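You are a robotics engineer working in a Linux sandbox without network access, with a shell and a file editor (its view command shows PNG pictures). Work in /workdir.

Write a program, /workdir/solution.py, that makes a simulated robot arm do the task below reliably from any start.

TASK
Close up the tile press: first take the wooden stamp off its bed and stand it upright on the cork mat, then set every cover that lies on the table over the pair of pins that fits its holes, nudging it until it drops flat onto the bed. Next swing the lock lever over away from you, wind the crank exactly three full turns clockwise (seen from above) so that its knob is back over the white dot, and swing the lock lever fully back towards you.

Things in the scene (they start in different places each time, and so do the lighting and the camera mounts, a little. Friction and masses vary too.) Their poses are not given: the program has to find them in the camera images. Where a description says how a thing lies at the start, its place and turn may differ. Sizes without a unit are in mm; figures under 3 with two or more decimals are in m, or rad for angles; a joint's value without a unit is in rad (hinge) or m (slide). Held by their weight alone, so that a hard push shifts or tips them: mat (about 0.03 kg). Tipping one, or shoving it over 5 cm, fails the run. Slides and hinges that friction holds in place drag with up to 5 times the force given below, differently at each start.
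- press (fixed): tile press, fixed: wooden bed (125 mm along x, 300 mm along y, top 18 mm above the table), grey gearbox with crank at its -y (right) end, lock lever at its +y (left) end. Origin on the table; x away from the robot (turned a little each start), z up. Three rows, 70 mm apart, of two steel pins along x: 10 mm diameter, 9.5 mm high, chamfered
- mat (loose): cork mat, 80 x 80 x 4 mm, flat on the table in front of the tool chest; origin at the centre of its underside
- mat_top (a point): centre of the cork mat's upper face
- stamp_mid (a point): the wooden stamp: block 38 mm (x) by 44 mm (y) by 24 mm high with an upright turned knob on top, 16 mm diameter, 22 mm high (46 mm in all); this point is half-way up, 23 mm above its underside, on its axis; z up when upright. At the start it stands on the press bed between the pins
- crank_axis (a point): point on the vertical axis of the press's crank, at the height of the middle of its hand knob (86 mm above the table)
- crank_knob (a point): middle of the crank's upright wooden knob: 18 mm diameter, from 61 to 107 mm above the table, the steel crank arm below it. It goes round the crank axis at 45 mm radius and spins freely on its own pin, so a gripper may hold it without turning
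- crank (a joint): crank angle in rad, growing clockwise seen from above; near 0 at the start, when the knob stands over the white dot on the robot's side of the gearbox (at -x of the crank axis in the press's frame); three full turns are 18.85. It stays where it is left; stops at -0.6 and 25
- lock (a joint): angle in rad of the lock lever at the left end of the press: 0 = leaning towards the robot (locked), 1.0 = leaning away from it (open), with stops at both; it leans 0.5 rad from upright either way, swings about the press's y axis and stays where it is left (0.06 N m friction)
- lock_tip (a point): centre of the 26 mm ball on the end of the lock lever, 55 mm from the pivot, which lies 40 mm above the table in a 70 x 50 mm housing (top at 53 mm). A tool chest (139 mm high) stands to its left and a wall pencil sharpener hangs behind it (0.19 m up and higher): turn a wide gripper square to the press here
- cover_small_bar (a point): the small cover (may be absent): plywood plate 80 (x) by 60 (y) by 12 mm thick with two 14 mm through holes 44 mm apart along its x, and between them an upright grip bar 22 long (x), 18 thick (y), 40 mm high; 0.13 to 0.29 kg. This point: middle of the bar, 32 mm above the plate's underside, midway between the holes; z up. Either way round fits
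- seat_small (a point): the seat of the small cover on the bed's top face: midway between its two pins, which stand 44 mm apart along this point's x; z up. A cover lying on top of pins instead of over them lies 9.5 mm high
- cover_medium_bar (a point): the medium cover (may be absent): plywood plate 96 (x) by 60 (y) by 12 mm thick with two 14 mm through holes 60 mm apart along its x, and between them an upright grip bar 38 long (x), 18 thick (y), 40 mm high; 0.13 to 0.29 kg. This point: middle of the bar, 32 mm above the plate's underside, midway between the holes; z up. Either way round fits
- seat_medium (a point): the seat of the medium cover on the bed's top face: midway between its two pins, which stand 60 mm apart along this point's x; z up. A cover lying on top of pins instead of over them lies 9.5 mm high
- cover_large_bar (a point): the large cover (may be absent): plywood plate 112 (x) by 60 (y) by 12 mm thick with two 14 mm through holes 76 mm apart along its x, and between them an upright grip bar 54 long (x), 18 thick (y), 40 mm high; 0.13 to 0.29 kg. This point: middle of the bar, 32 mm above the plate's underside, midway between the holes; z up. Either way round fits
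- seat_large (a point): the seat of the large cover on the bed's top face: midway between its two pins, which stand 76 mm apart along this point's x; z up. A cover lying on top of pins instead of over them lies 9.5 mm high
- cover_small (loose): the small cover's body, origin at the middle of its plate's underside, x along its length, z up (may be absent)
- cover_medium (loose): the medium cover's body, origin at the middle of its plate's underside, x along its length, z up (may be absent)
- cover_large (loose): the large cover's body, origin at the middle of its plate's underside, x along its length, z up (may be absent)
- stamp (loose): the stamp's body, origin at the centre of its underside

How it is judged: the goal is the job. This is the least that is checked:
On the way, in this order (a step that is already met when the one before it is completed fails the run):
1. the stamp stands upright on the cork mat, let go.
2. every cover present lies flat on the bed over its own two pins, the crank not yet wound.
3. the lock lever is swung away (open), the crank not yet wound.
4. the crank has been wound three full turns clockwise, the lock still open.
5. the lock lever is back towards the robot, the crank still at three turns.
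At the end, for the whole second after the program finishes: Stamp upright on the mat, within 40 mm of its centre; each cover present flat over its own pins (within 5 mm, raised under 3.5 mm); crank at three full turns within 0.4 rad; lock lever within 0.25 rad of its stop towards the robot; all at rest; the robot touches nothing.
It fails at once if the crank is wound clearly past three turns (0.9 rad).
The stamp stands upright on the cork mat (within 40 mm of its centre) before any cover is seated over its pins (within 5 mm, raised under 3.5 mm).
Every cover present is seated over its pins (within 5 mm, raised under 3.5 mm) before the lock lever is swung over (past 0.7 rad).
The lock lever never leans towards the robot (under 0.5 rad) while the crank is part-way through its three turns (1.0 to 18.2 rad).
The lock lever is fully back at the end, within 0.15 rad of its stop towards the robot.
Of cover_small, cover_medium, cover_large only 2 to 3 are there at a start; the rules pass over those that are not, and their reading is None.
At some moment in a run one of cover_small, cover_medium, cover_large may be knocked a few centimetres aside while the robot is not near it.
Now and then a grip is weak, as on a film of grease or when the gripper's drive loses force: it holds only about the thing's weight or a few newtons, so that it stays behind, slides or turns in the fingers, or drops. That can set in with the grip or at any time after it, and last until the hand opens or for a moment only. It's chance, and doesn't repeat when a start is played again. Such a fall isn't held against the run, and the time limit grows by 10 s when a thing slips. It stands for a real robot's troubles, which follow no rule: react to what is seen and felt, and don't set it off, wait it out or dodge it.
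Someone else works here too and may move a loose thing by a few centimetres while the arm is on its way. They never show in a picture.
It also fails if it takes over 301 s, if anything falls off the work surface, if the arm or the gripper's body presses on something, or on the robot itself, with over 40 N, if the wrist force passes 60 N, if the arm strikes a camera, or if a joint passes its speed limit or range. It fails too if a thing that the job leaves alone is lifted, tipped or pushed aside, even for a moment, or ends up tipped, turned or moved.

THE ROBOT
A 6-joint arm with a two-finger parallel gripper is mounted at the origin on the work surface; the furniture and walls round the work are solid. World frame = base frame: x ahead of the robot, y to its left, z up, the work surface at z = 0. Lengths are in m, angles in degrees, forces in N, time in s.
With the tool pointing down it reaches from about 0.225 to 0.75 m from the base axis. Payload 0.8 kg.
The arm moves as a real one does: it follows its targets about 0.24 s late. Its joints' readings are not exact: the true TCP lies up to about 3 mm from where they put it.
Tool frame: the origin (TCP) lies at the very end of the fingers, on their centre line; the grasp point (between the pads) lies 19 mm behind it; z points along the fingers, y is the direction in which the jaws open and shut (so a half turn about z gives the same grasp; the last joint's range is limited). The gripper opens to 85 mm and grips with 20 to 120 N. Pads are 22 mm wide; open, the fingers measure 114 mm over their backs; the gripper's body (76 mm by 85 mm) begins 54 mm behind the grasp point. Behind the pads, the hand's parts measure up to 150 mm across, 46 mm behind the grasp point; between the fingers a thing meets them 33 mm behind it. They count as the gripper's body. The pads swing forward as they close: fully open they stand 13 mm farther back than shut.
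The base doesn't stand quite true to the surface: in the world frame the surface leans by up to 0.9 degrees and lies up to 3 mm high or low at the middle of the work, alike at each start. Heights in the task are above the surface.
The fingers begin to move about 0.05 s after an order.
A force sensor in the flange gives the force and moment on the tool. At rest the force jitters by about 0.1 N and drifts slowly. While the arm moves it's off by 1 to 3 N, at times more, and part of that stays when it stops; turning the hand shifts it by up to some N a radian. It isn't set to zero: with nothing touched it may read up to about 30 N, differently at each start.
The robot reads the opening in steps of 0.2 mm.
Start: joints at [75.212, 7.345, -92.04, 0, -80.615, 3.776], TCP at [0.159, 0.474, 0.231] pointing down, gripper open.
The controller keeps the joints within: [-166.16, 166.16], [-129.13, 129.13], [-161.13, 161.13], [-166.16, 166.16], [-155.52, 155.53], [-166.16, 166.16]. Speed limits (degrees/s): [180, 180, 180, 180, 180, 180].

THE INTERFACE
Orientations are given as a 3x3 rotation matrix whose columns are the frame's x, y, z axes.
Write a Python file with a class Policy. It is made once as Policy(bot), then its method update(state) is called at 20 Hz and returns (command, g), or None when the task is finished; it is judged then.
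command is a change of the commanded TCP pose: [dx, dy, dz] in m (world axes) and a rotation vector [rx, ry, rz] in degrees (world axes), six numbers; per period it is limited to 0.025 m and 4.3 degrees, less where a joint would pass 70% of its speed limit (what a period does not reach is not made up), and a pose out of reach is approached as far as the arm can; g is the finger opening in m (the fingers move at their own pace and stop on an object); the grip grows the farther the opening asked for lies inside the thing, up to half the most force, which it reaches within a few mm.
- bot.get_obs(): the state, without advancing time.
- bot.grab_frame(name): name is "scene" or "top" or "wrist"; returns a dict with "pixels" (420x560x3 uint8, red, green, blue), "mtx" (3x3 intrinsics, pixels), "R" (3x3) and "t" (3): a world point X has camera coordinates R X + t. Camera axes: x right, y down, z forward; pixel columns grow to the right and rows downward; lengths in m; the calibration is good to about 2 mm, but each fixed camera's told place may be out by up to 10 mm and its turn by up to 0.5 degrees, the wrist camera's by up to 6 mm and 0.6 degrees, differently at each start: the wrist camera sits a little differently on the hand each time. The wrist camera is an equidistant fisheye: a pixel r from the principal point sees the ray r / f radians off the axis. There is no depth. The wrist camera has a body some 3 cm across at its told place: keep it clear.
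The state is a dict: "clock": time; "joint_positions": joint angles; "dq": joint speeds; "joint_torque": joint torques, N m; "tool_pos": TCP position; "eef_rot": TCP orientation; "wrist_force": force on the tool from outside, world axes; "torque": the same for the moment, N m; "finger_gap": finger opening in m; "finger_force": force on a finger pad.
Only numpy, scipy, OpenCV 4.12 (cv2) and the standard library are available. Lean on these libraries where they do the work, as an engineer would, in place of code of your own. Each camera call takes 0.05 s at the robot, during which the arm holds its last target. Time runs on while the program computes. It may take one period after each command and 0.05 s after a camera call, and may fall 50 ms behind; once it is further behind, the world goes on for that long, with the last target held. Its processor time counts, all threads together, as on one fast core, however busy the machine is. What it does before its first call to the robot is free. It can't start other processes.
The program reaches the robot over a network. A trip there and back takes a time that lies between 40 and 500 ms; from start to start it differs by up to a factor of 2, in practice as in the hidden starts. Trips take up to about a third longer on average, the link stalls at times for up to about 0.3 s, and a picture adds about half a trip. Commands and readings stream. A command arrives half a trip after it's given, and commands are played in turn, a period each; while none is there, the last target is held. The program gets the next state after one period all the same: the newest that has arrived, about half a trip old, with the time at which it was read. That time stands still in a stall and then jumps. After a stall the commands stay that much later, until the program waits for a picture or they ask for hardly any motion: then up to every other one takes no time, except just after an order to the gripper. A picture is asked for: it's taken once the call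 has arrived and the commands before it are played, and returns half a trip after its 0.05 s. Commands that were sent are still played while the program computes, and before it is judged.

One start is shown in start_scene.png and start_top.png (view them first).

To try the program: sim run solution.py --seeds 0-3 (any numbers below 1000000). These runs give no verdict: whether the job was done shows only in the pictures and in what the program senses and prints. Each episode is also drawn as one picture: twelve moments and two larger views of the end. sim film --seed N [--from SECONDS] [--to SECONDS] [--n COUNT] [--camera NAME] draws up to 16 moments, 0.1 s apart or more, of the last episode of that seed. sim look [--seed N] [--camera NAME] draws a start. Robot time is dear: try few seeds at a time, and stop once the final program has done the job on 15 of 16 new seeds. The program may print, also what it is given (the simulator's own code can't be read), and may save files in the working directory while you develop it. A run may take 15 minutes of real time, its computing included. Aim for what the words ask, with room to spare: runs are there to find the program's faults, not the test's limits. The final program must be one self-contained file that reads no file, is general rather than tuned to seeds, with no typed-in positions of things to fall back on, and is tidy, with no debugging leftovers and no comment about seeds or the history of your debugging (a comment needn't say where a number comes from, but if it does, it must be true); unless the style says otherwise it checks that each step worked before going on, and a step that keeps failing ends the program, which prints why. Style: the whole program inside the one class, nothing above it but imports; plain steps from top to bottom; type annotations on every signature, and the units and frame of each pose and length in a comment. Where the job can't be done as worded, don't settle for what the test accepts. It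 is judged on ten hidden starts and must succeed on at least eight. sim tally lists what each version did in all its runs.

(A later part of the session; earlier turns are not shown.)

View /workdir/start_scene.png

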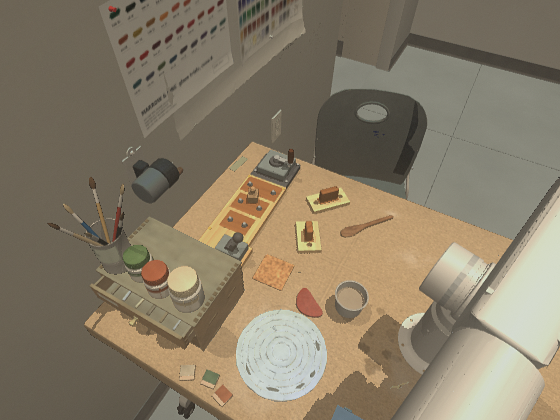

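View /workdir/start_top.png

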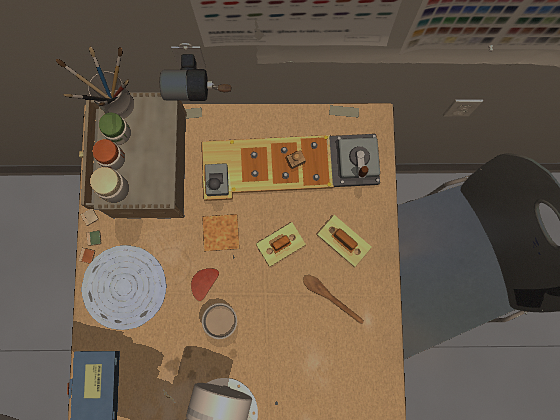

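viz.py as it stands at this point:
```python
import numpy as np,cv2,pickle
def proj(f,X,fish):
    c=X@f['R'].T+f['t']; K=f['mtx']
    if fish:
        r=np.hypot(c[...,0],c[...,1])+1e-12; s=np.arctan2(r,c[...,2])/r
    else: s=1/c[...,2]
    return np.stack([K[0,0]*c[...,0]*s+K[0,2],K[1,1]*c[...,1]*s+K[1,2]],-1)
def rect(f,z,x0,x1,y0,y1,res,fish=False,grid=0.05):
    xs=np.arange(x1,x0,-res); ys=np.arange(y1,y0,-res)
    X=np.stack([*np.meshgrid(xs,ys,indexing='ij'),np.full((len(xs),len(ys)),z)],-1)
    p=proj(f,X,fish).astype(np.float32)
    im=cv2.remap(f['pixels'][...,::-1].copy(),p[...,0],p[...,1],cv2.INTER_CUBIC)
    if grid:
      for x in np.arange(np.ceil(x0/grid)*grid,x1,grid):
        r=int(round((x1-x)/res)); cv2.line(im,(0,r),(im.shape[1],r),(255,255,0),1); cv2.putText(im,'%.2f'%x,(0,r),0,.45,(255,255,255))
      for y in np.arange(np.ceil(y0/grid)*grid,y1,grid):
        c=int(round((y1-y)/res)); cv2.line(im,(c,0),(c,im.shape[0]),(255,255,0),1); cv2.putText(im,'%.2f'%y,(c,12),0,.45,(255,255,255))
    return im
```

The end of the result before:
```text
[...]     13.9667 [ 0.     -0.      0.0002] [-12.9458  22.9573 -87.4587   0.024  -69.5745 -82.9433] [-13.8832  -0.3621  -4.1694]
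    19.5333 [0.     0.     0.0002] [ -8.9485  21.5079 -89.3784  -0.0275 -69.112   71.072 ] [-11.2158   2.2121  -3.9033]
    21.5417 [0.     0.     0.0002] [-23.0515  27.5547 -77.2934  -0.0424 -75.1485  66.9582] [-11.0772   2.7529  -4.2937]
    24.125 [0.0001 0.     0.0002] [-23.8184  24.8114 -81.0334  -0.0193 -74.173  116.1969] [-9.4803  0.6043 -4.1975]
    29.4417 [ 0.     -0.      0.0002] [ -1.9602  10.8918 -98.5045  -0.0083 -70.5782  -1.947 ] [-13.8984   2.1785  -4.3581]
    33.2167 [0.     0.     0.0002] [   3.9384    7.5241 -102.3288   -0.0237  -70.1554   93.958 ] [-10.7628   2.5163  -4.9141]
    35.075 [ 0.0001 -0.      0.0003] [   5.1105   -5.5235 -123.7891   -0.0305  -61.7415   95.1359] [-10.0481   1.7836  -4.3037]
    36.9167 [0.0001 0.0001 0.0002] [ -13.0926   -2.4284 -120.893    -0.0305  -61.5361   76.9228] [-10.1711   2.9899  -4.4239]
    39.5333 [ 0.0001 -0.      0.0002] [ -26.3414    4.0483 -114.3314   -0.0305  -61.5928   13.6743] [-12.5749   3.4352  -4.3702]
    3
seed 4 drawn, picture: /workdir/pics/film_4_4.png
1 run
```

```bash
cd /workdir; python3 -c "
from viz import *
for k in (2,3):
  fr,log=pickle.load(open(f'data/hover{k}.pkl','rb'))
  ims=[f['pixels'][...,::-1] for f in fr[3:15]]
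  cv2.imwrite(f'm{k}.png',np.vstack([np.hstack(ims[i:i+3]) for i in range(0,12,3)]))
"
```

View /workdir/m2.png

View /workdir/m3.png

View /workdir/pics/film_3_1.png

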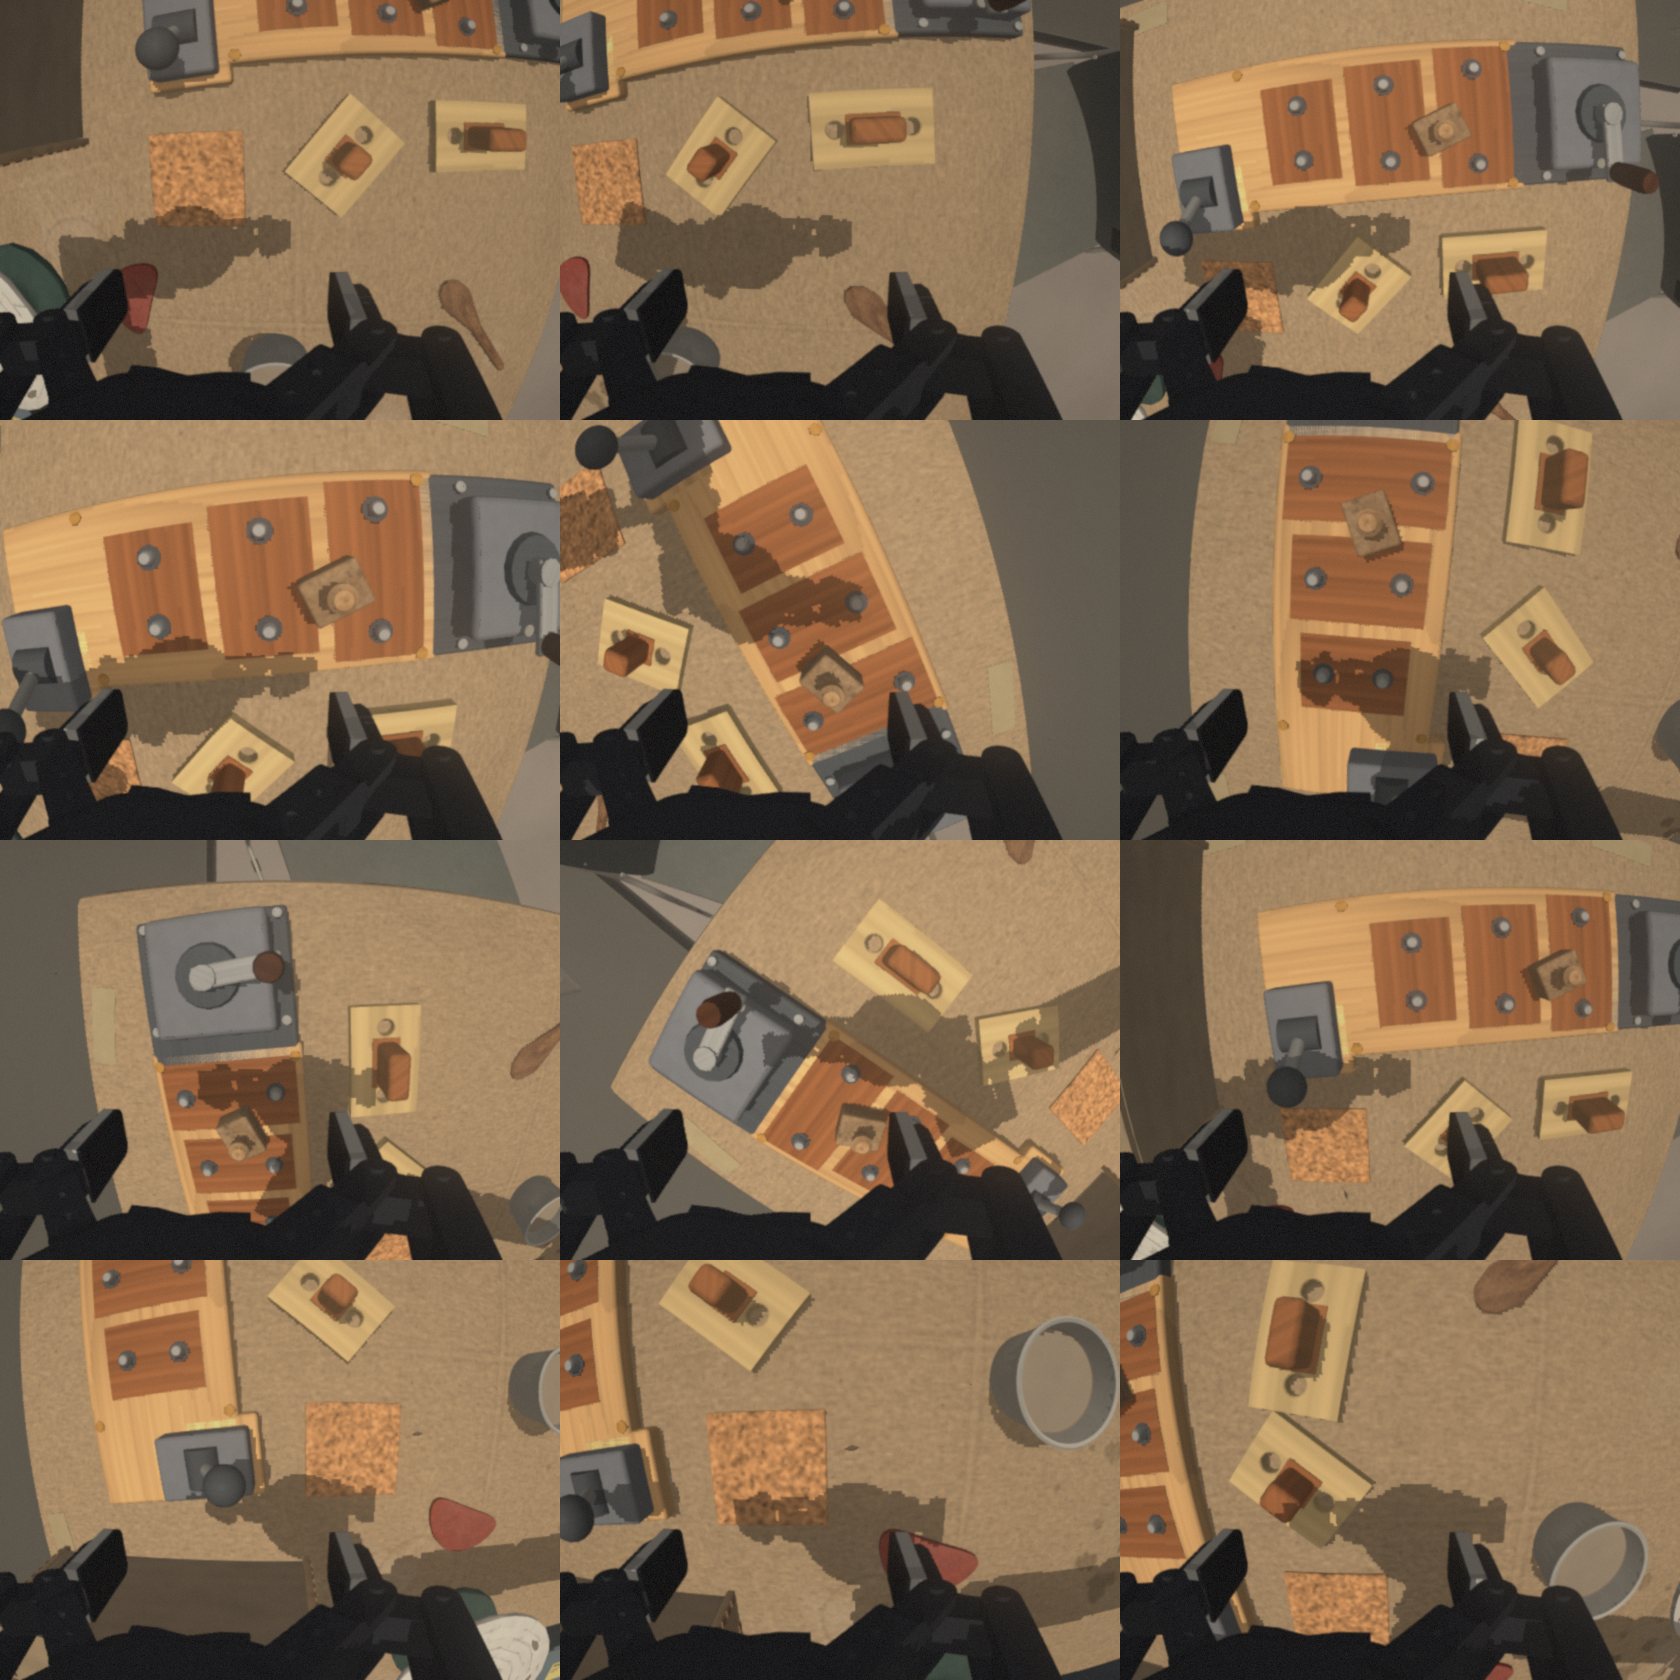

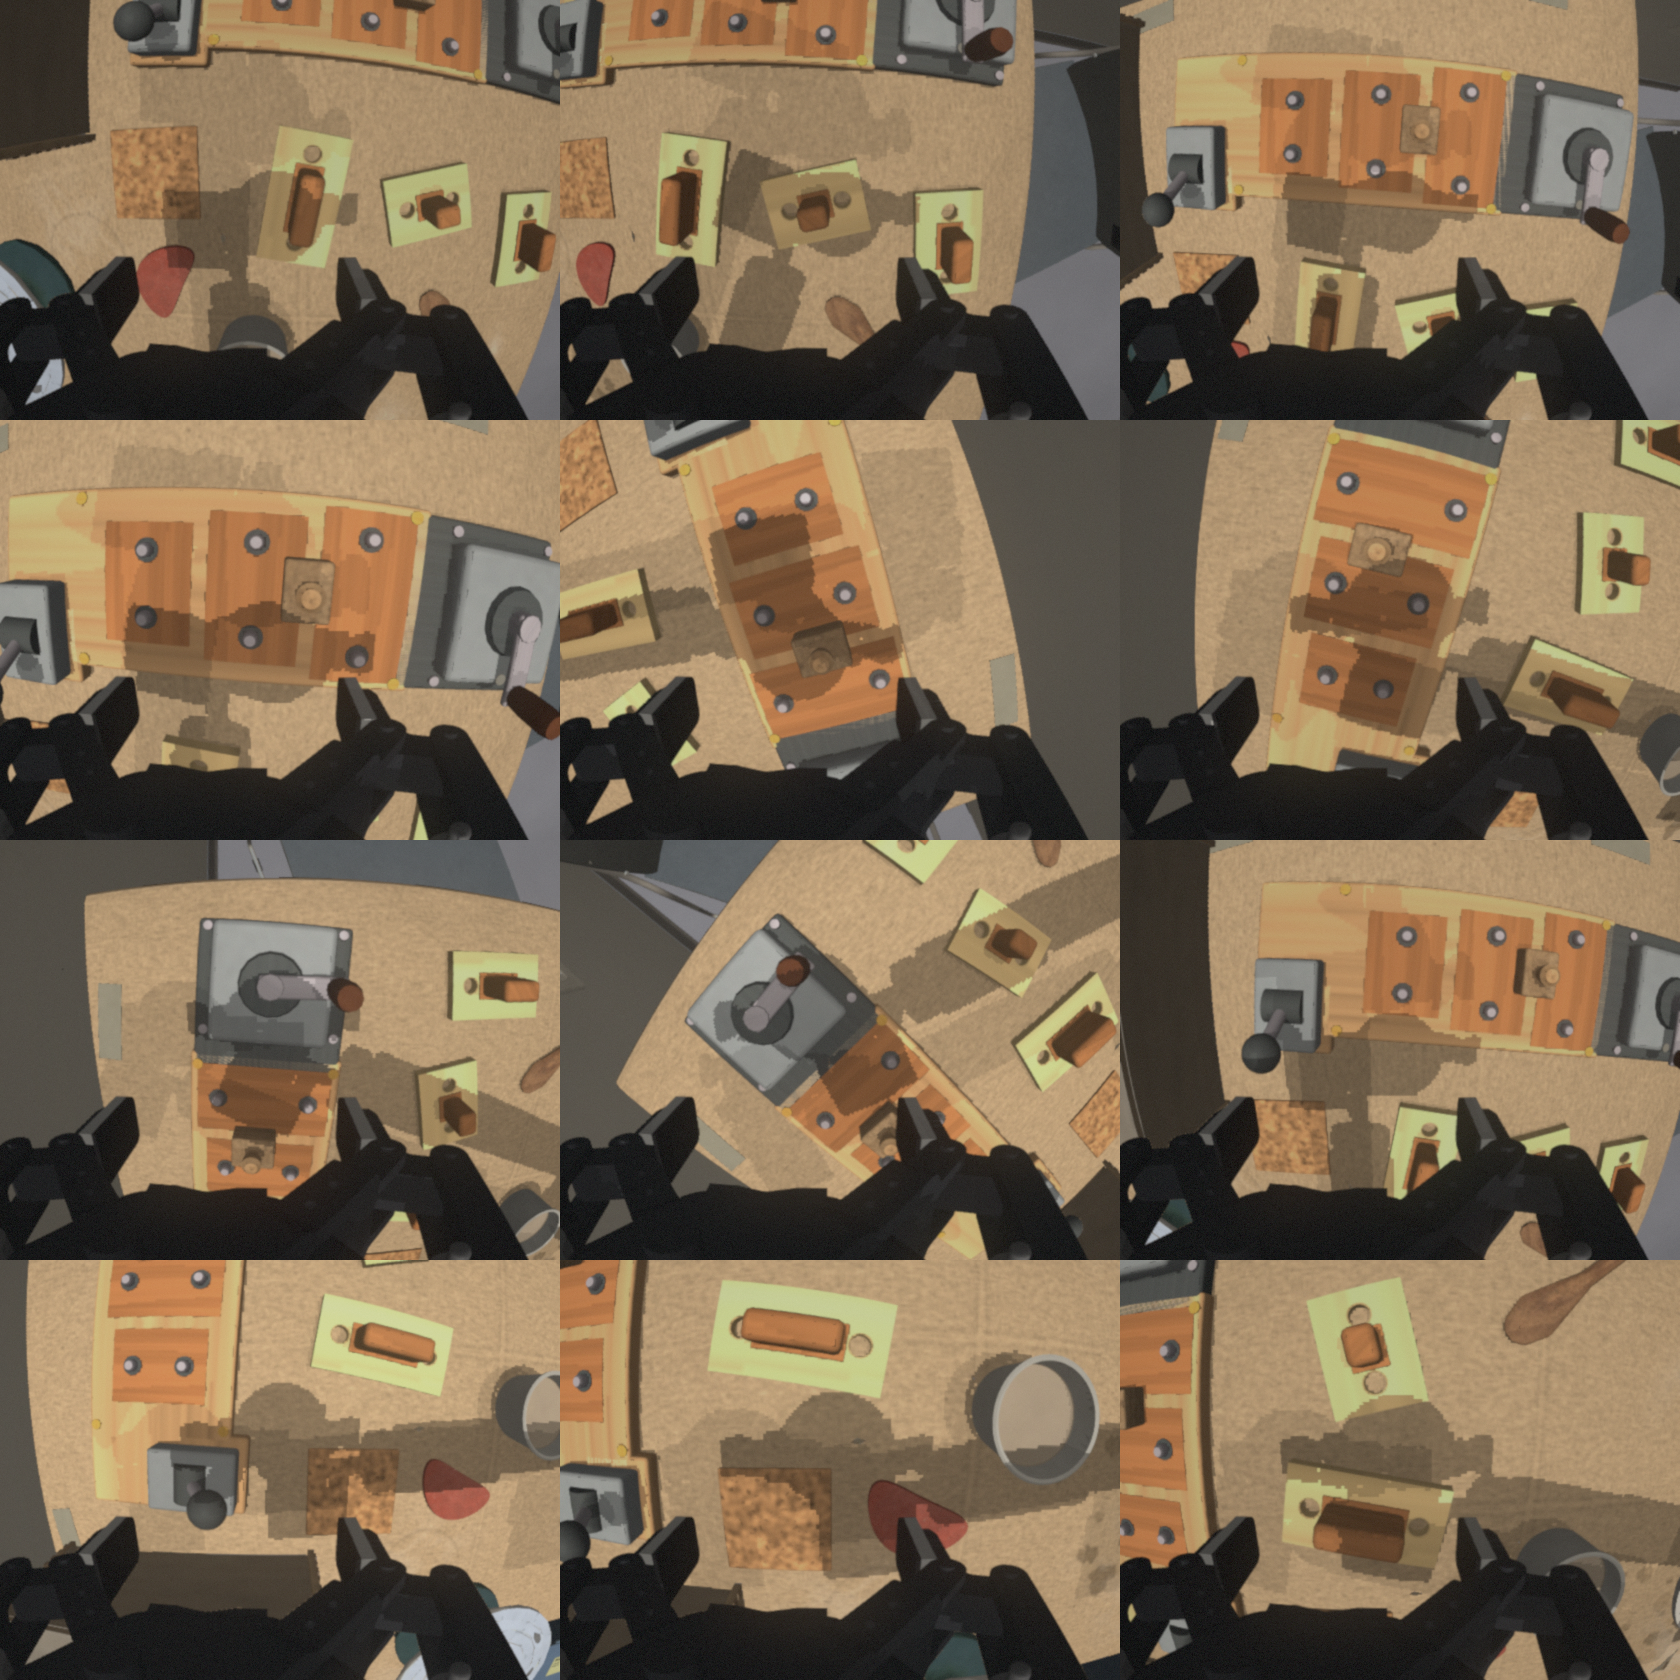

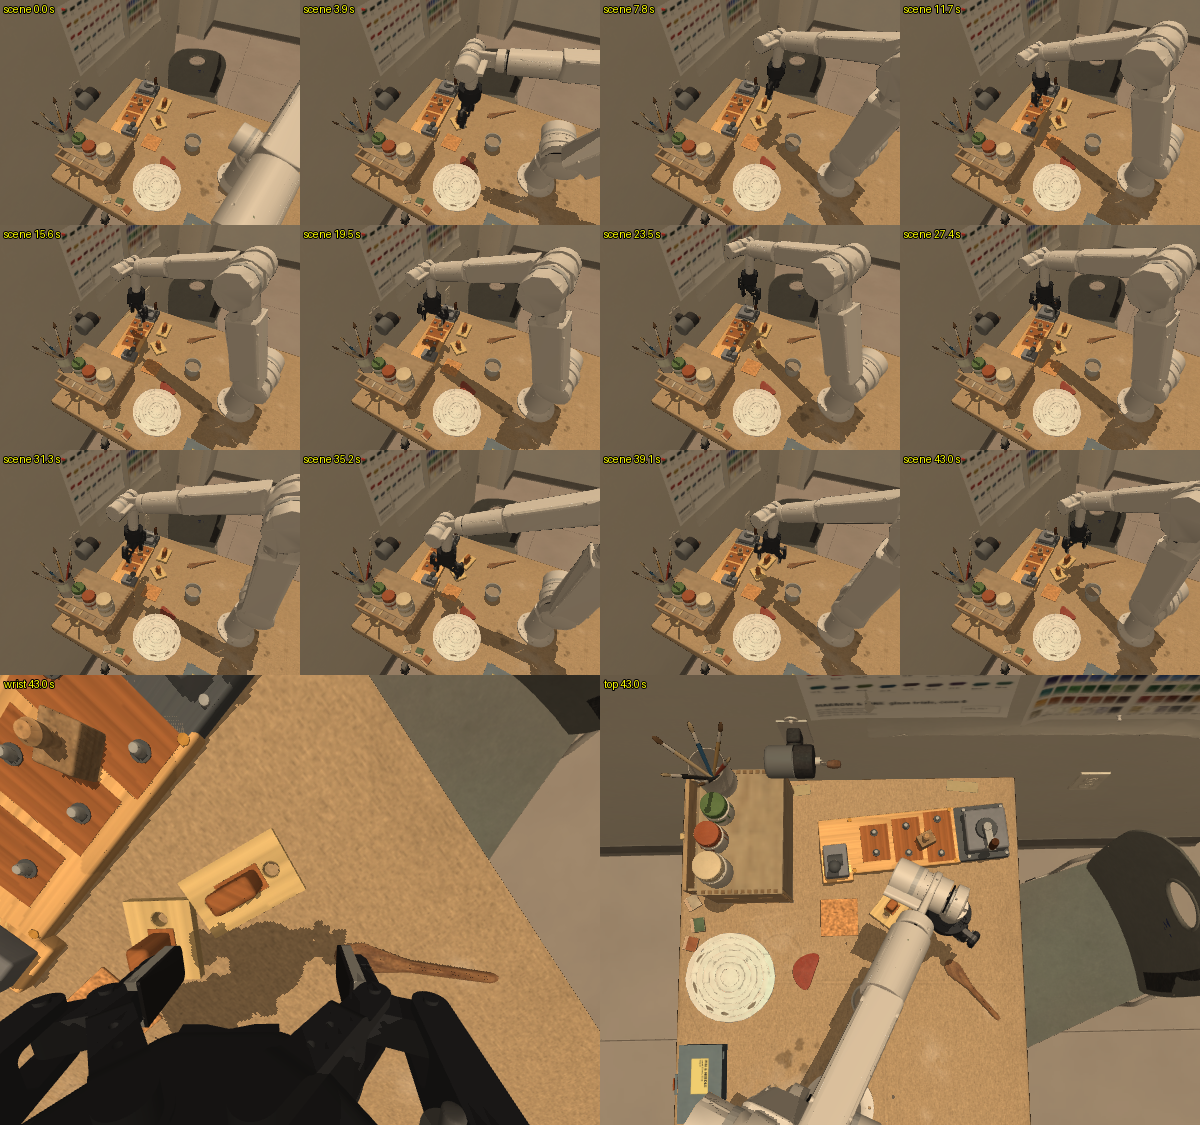

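```bash
cd /workdir; for s in 6 7 8 9 10 11 12 13 14 15 16 17; do sim look --seed $s --camera top; done >/dev/null; ls pics; python3 -c "
from viz import *
rows=[]
def ch(im):
  l=np.log(cv2.GaussianBlur(im.astype(np.float32),(0,0),0.7)+2)
  a=l[...,0]-l[...,1]; b=l[...,1]-l[...,2]
  g=lambda x,lo,hi: cv2.cvtColor(np.clip((x-lo)/(hi-lo)*255,0,255).astype(np.uint8),cv2.COLOR_GRAY2BGR)
  return np.hstack([im[...,::-1],g(a,-.1,.7),g(b,-.1,.8)])
for k,i in ((2,5),(2,10),(3,4),(3,7)):
  fr,log=pickle.load(open(f'data/hover{k}.pkl','rb'))
  rows.append(ch(fr[i]['pixels']))
cv2.imwrite('m.png',np.vstack(rows))
import glob
fs=sorted(glob.glob('pics/look_*'),key=lambda s:int(s[10:-4]))[8:]
c=[cv2.resize(cv2.imread(i)[80:340,150:430],None,fx=1.7,fy=1.7,interpolation=cv2.INTER_CUBIC) for i in fs]
cv2.imwrite('m2.png',np.vstack([np.hstack(c[i:i+4]) for i in (0,4,8)]))
"
```

View /workdir/m.png

View /workdir/m2.png

```text
film_3_1.png
film_4_4.png
look_1.png
look_10.png
look_11.png
look_12.png
look_13.png
look_14.png
look_15.png
look_16.png
look_17.png
look_18.png
look_19.png
look_2.png
look_20.png
look_3.png
look_4.png
look_5.png
look_6.png
look_7.png
look_8.png
look_9.png
```

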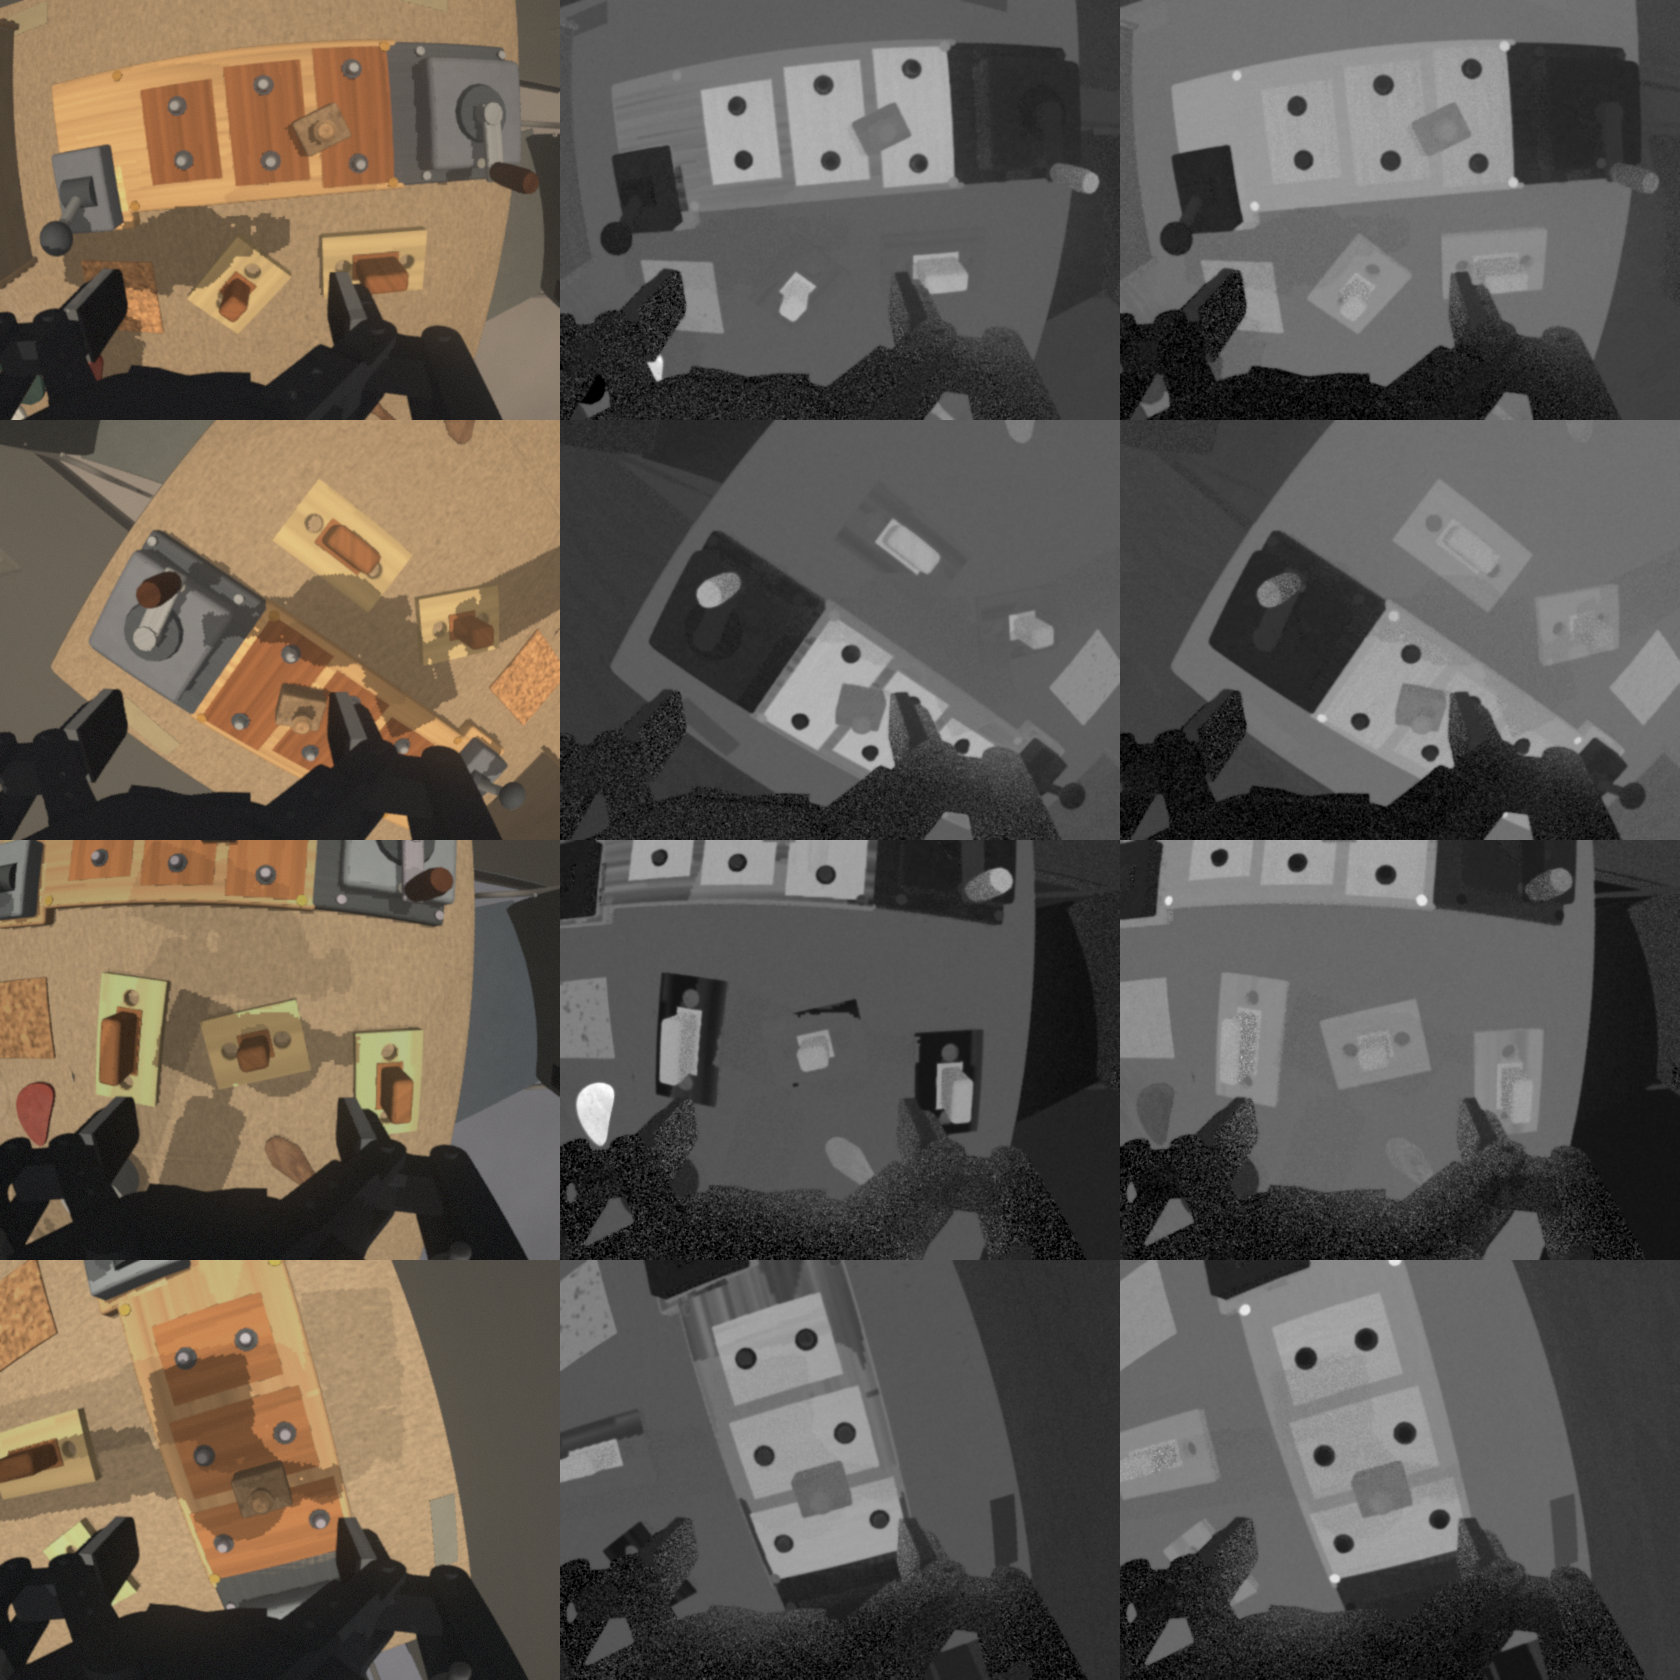

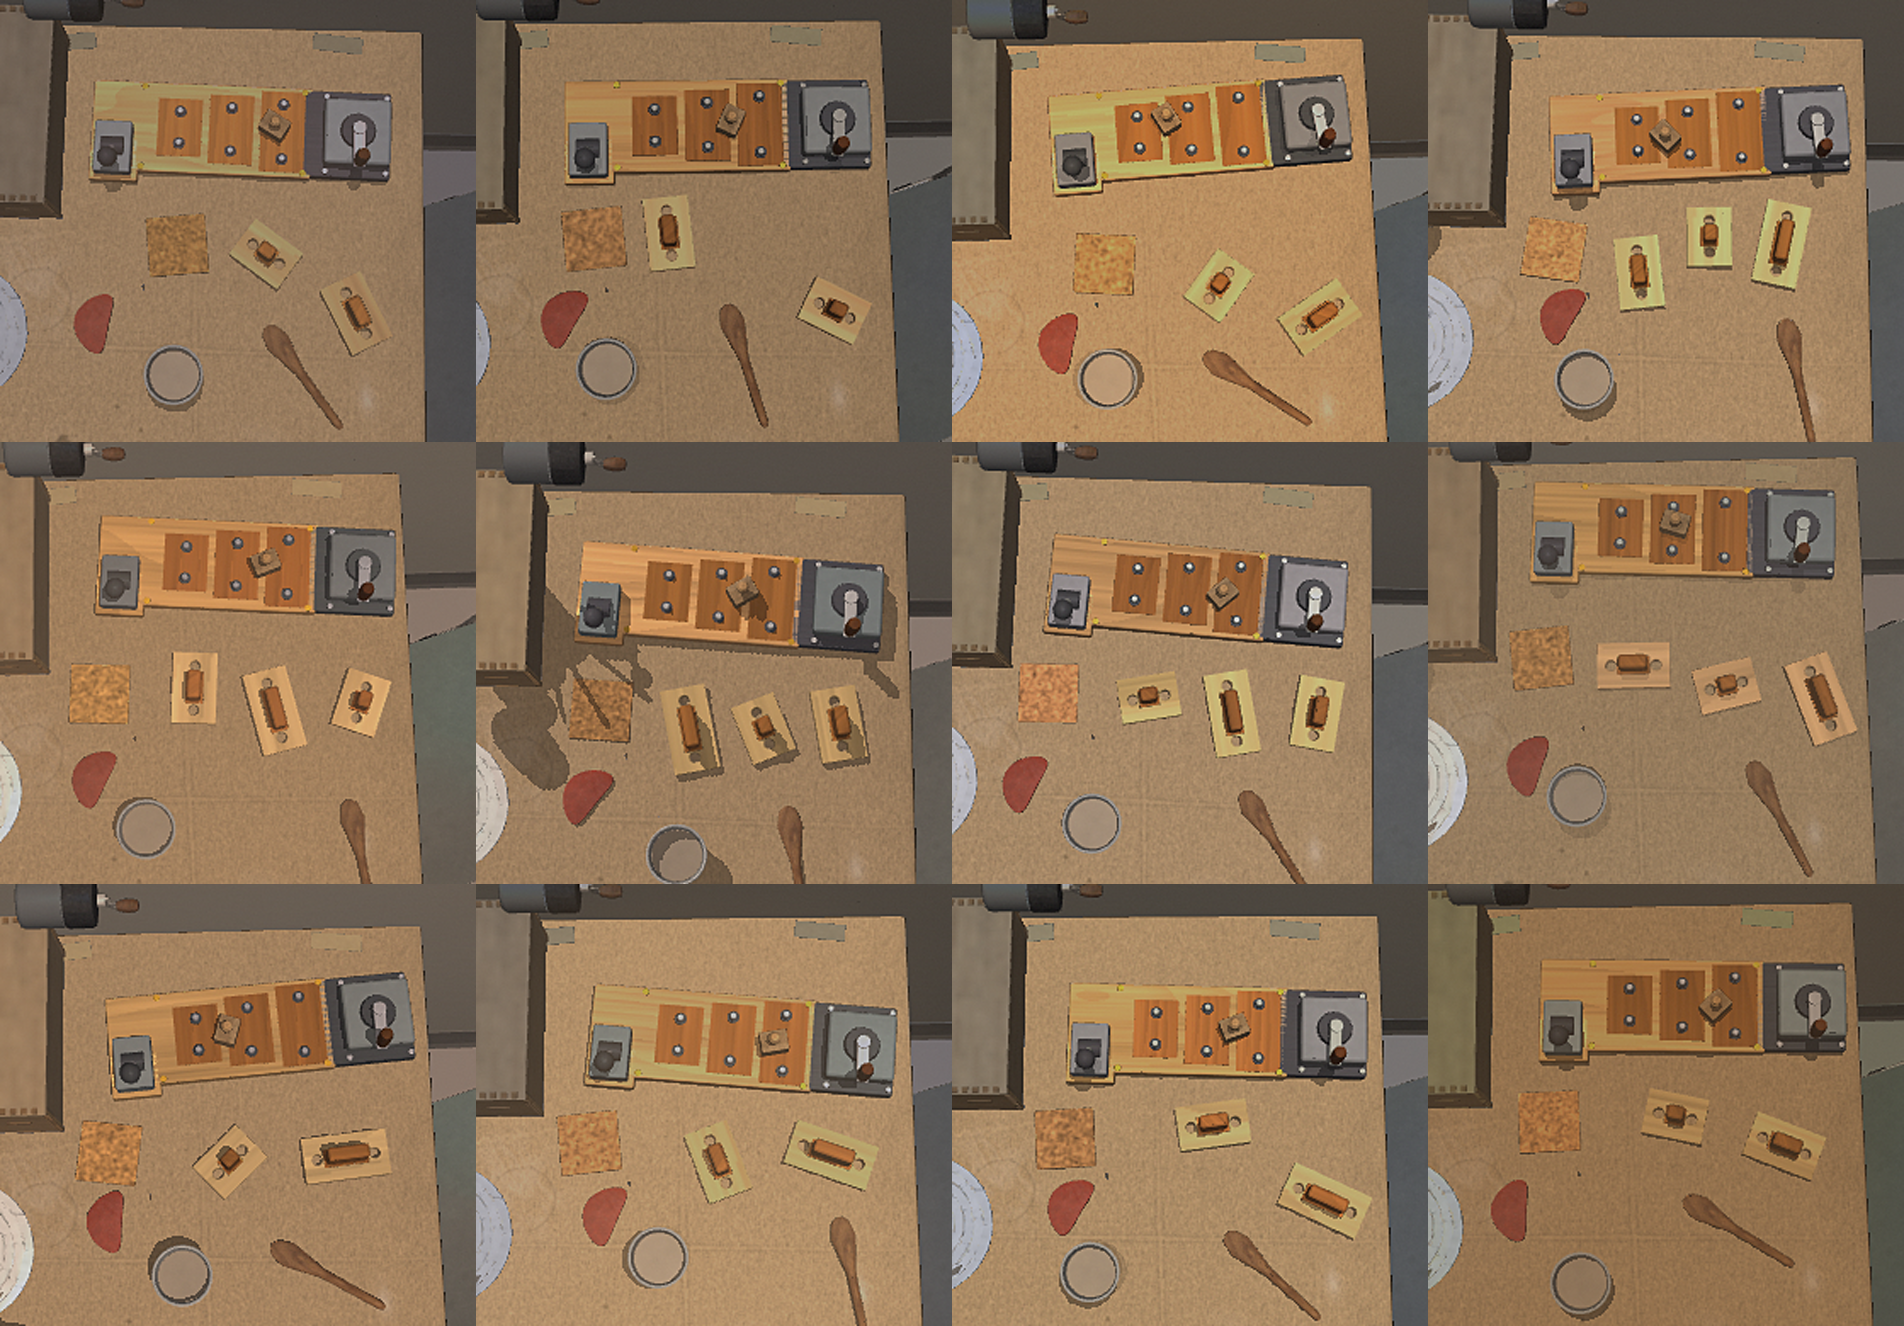

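```bash
cd /workdir; python3 -c "
from viz import *
import glob
def ch(im):
  l=np.log(cv2.GaussianBlur(im.astype(np.float32),(0,0),0.6)+2)
  a=l[...,0]-l[...,1]; b=l[...,1]-l[...,2]
  a0,b0=np.median(a[140:220,50:230]),np.median(b[140:220,50:230]); print(a0,b0)
  a=a-a0;b=b-b0
  g=lambda x,lo,hi: cv2.cvtColor(np.clip((x-lo)/(hi-lo)*255,0,255).astype(np.uint8),cv2.COLOR_GRAY2BGR)
  return cv2.resize(np.hstack([g(a,-.2,.4),g(b,-.1,.3)]),None,fx=1.2,fy=1.2)
fs=sorted(glob.glob('pics/look_*'),key=lambda s:int(s[10:-4])); fs=fs[:6]+fs[8:]
c=[ch(cv2.imread(i)[90:310,160:420,::-1]) for i in fs]
cv2.imwrite('m2.png',np.vstack([np.hstack(c[i:i+3]) for i in range(0,18,3)]))
"
```

View /workdir/m2.png

```text
0.20838594 0.29484487
0.23408246 0.36066747
0.21915817 0.31516767
0.20922494 0.2707827
0.21218967 0.31767464
0.24218154 0.34794068
0.20609903 0.26955438
0.20803213 0.2929144
0.25726438 0.38341618
0.2144332 0.30948067
0.23384166 0.31515598
0.21569824 0.2903936
0.19802642 0.28151894
0.19293737 0.28244638
0.23007941 0.3100865
0.2154963 0.31580973
0.20722222 0.31424332
0.2595966 0.37569165
```

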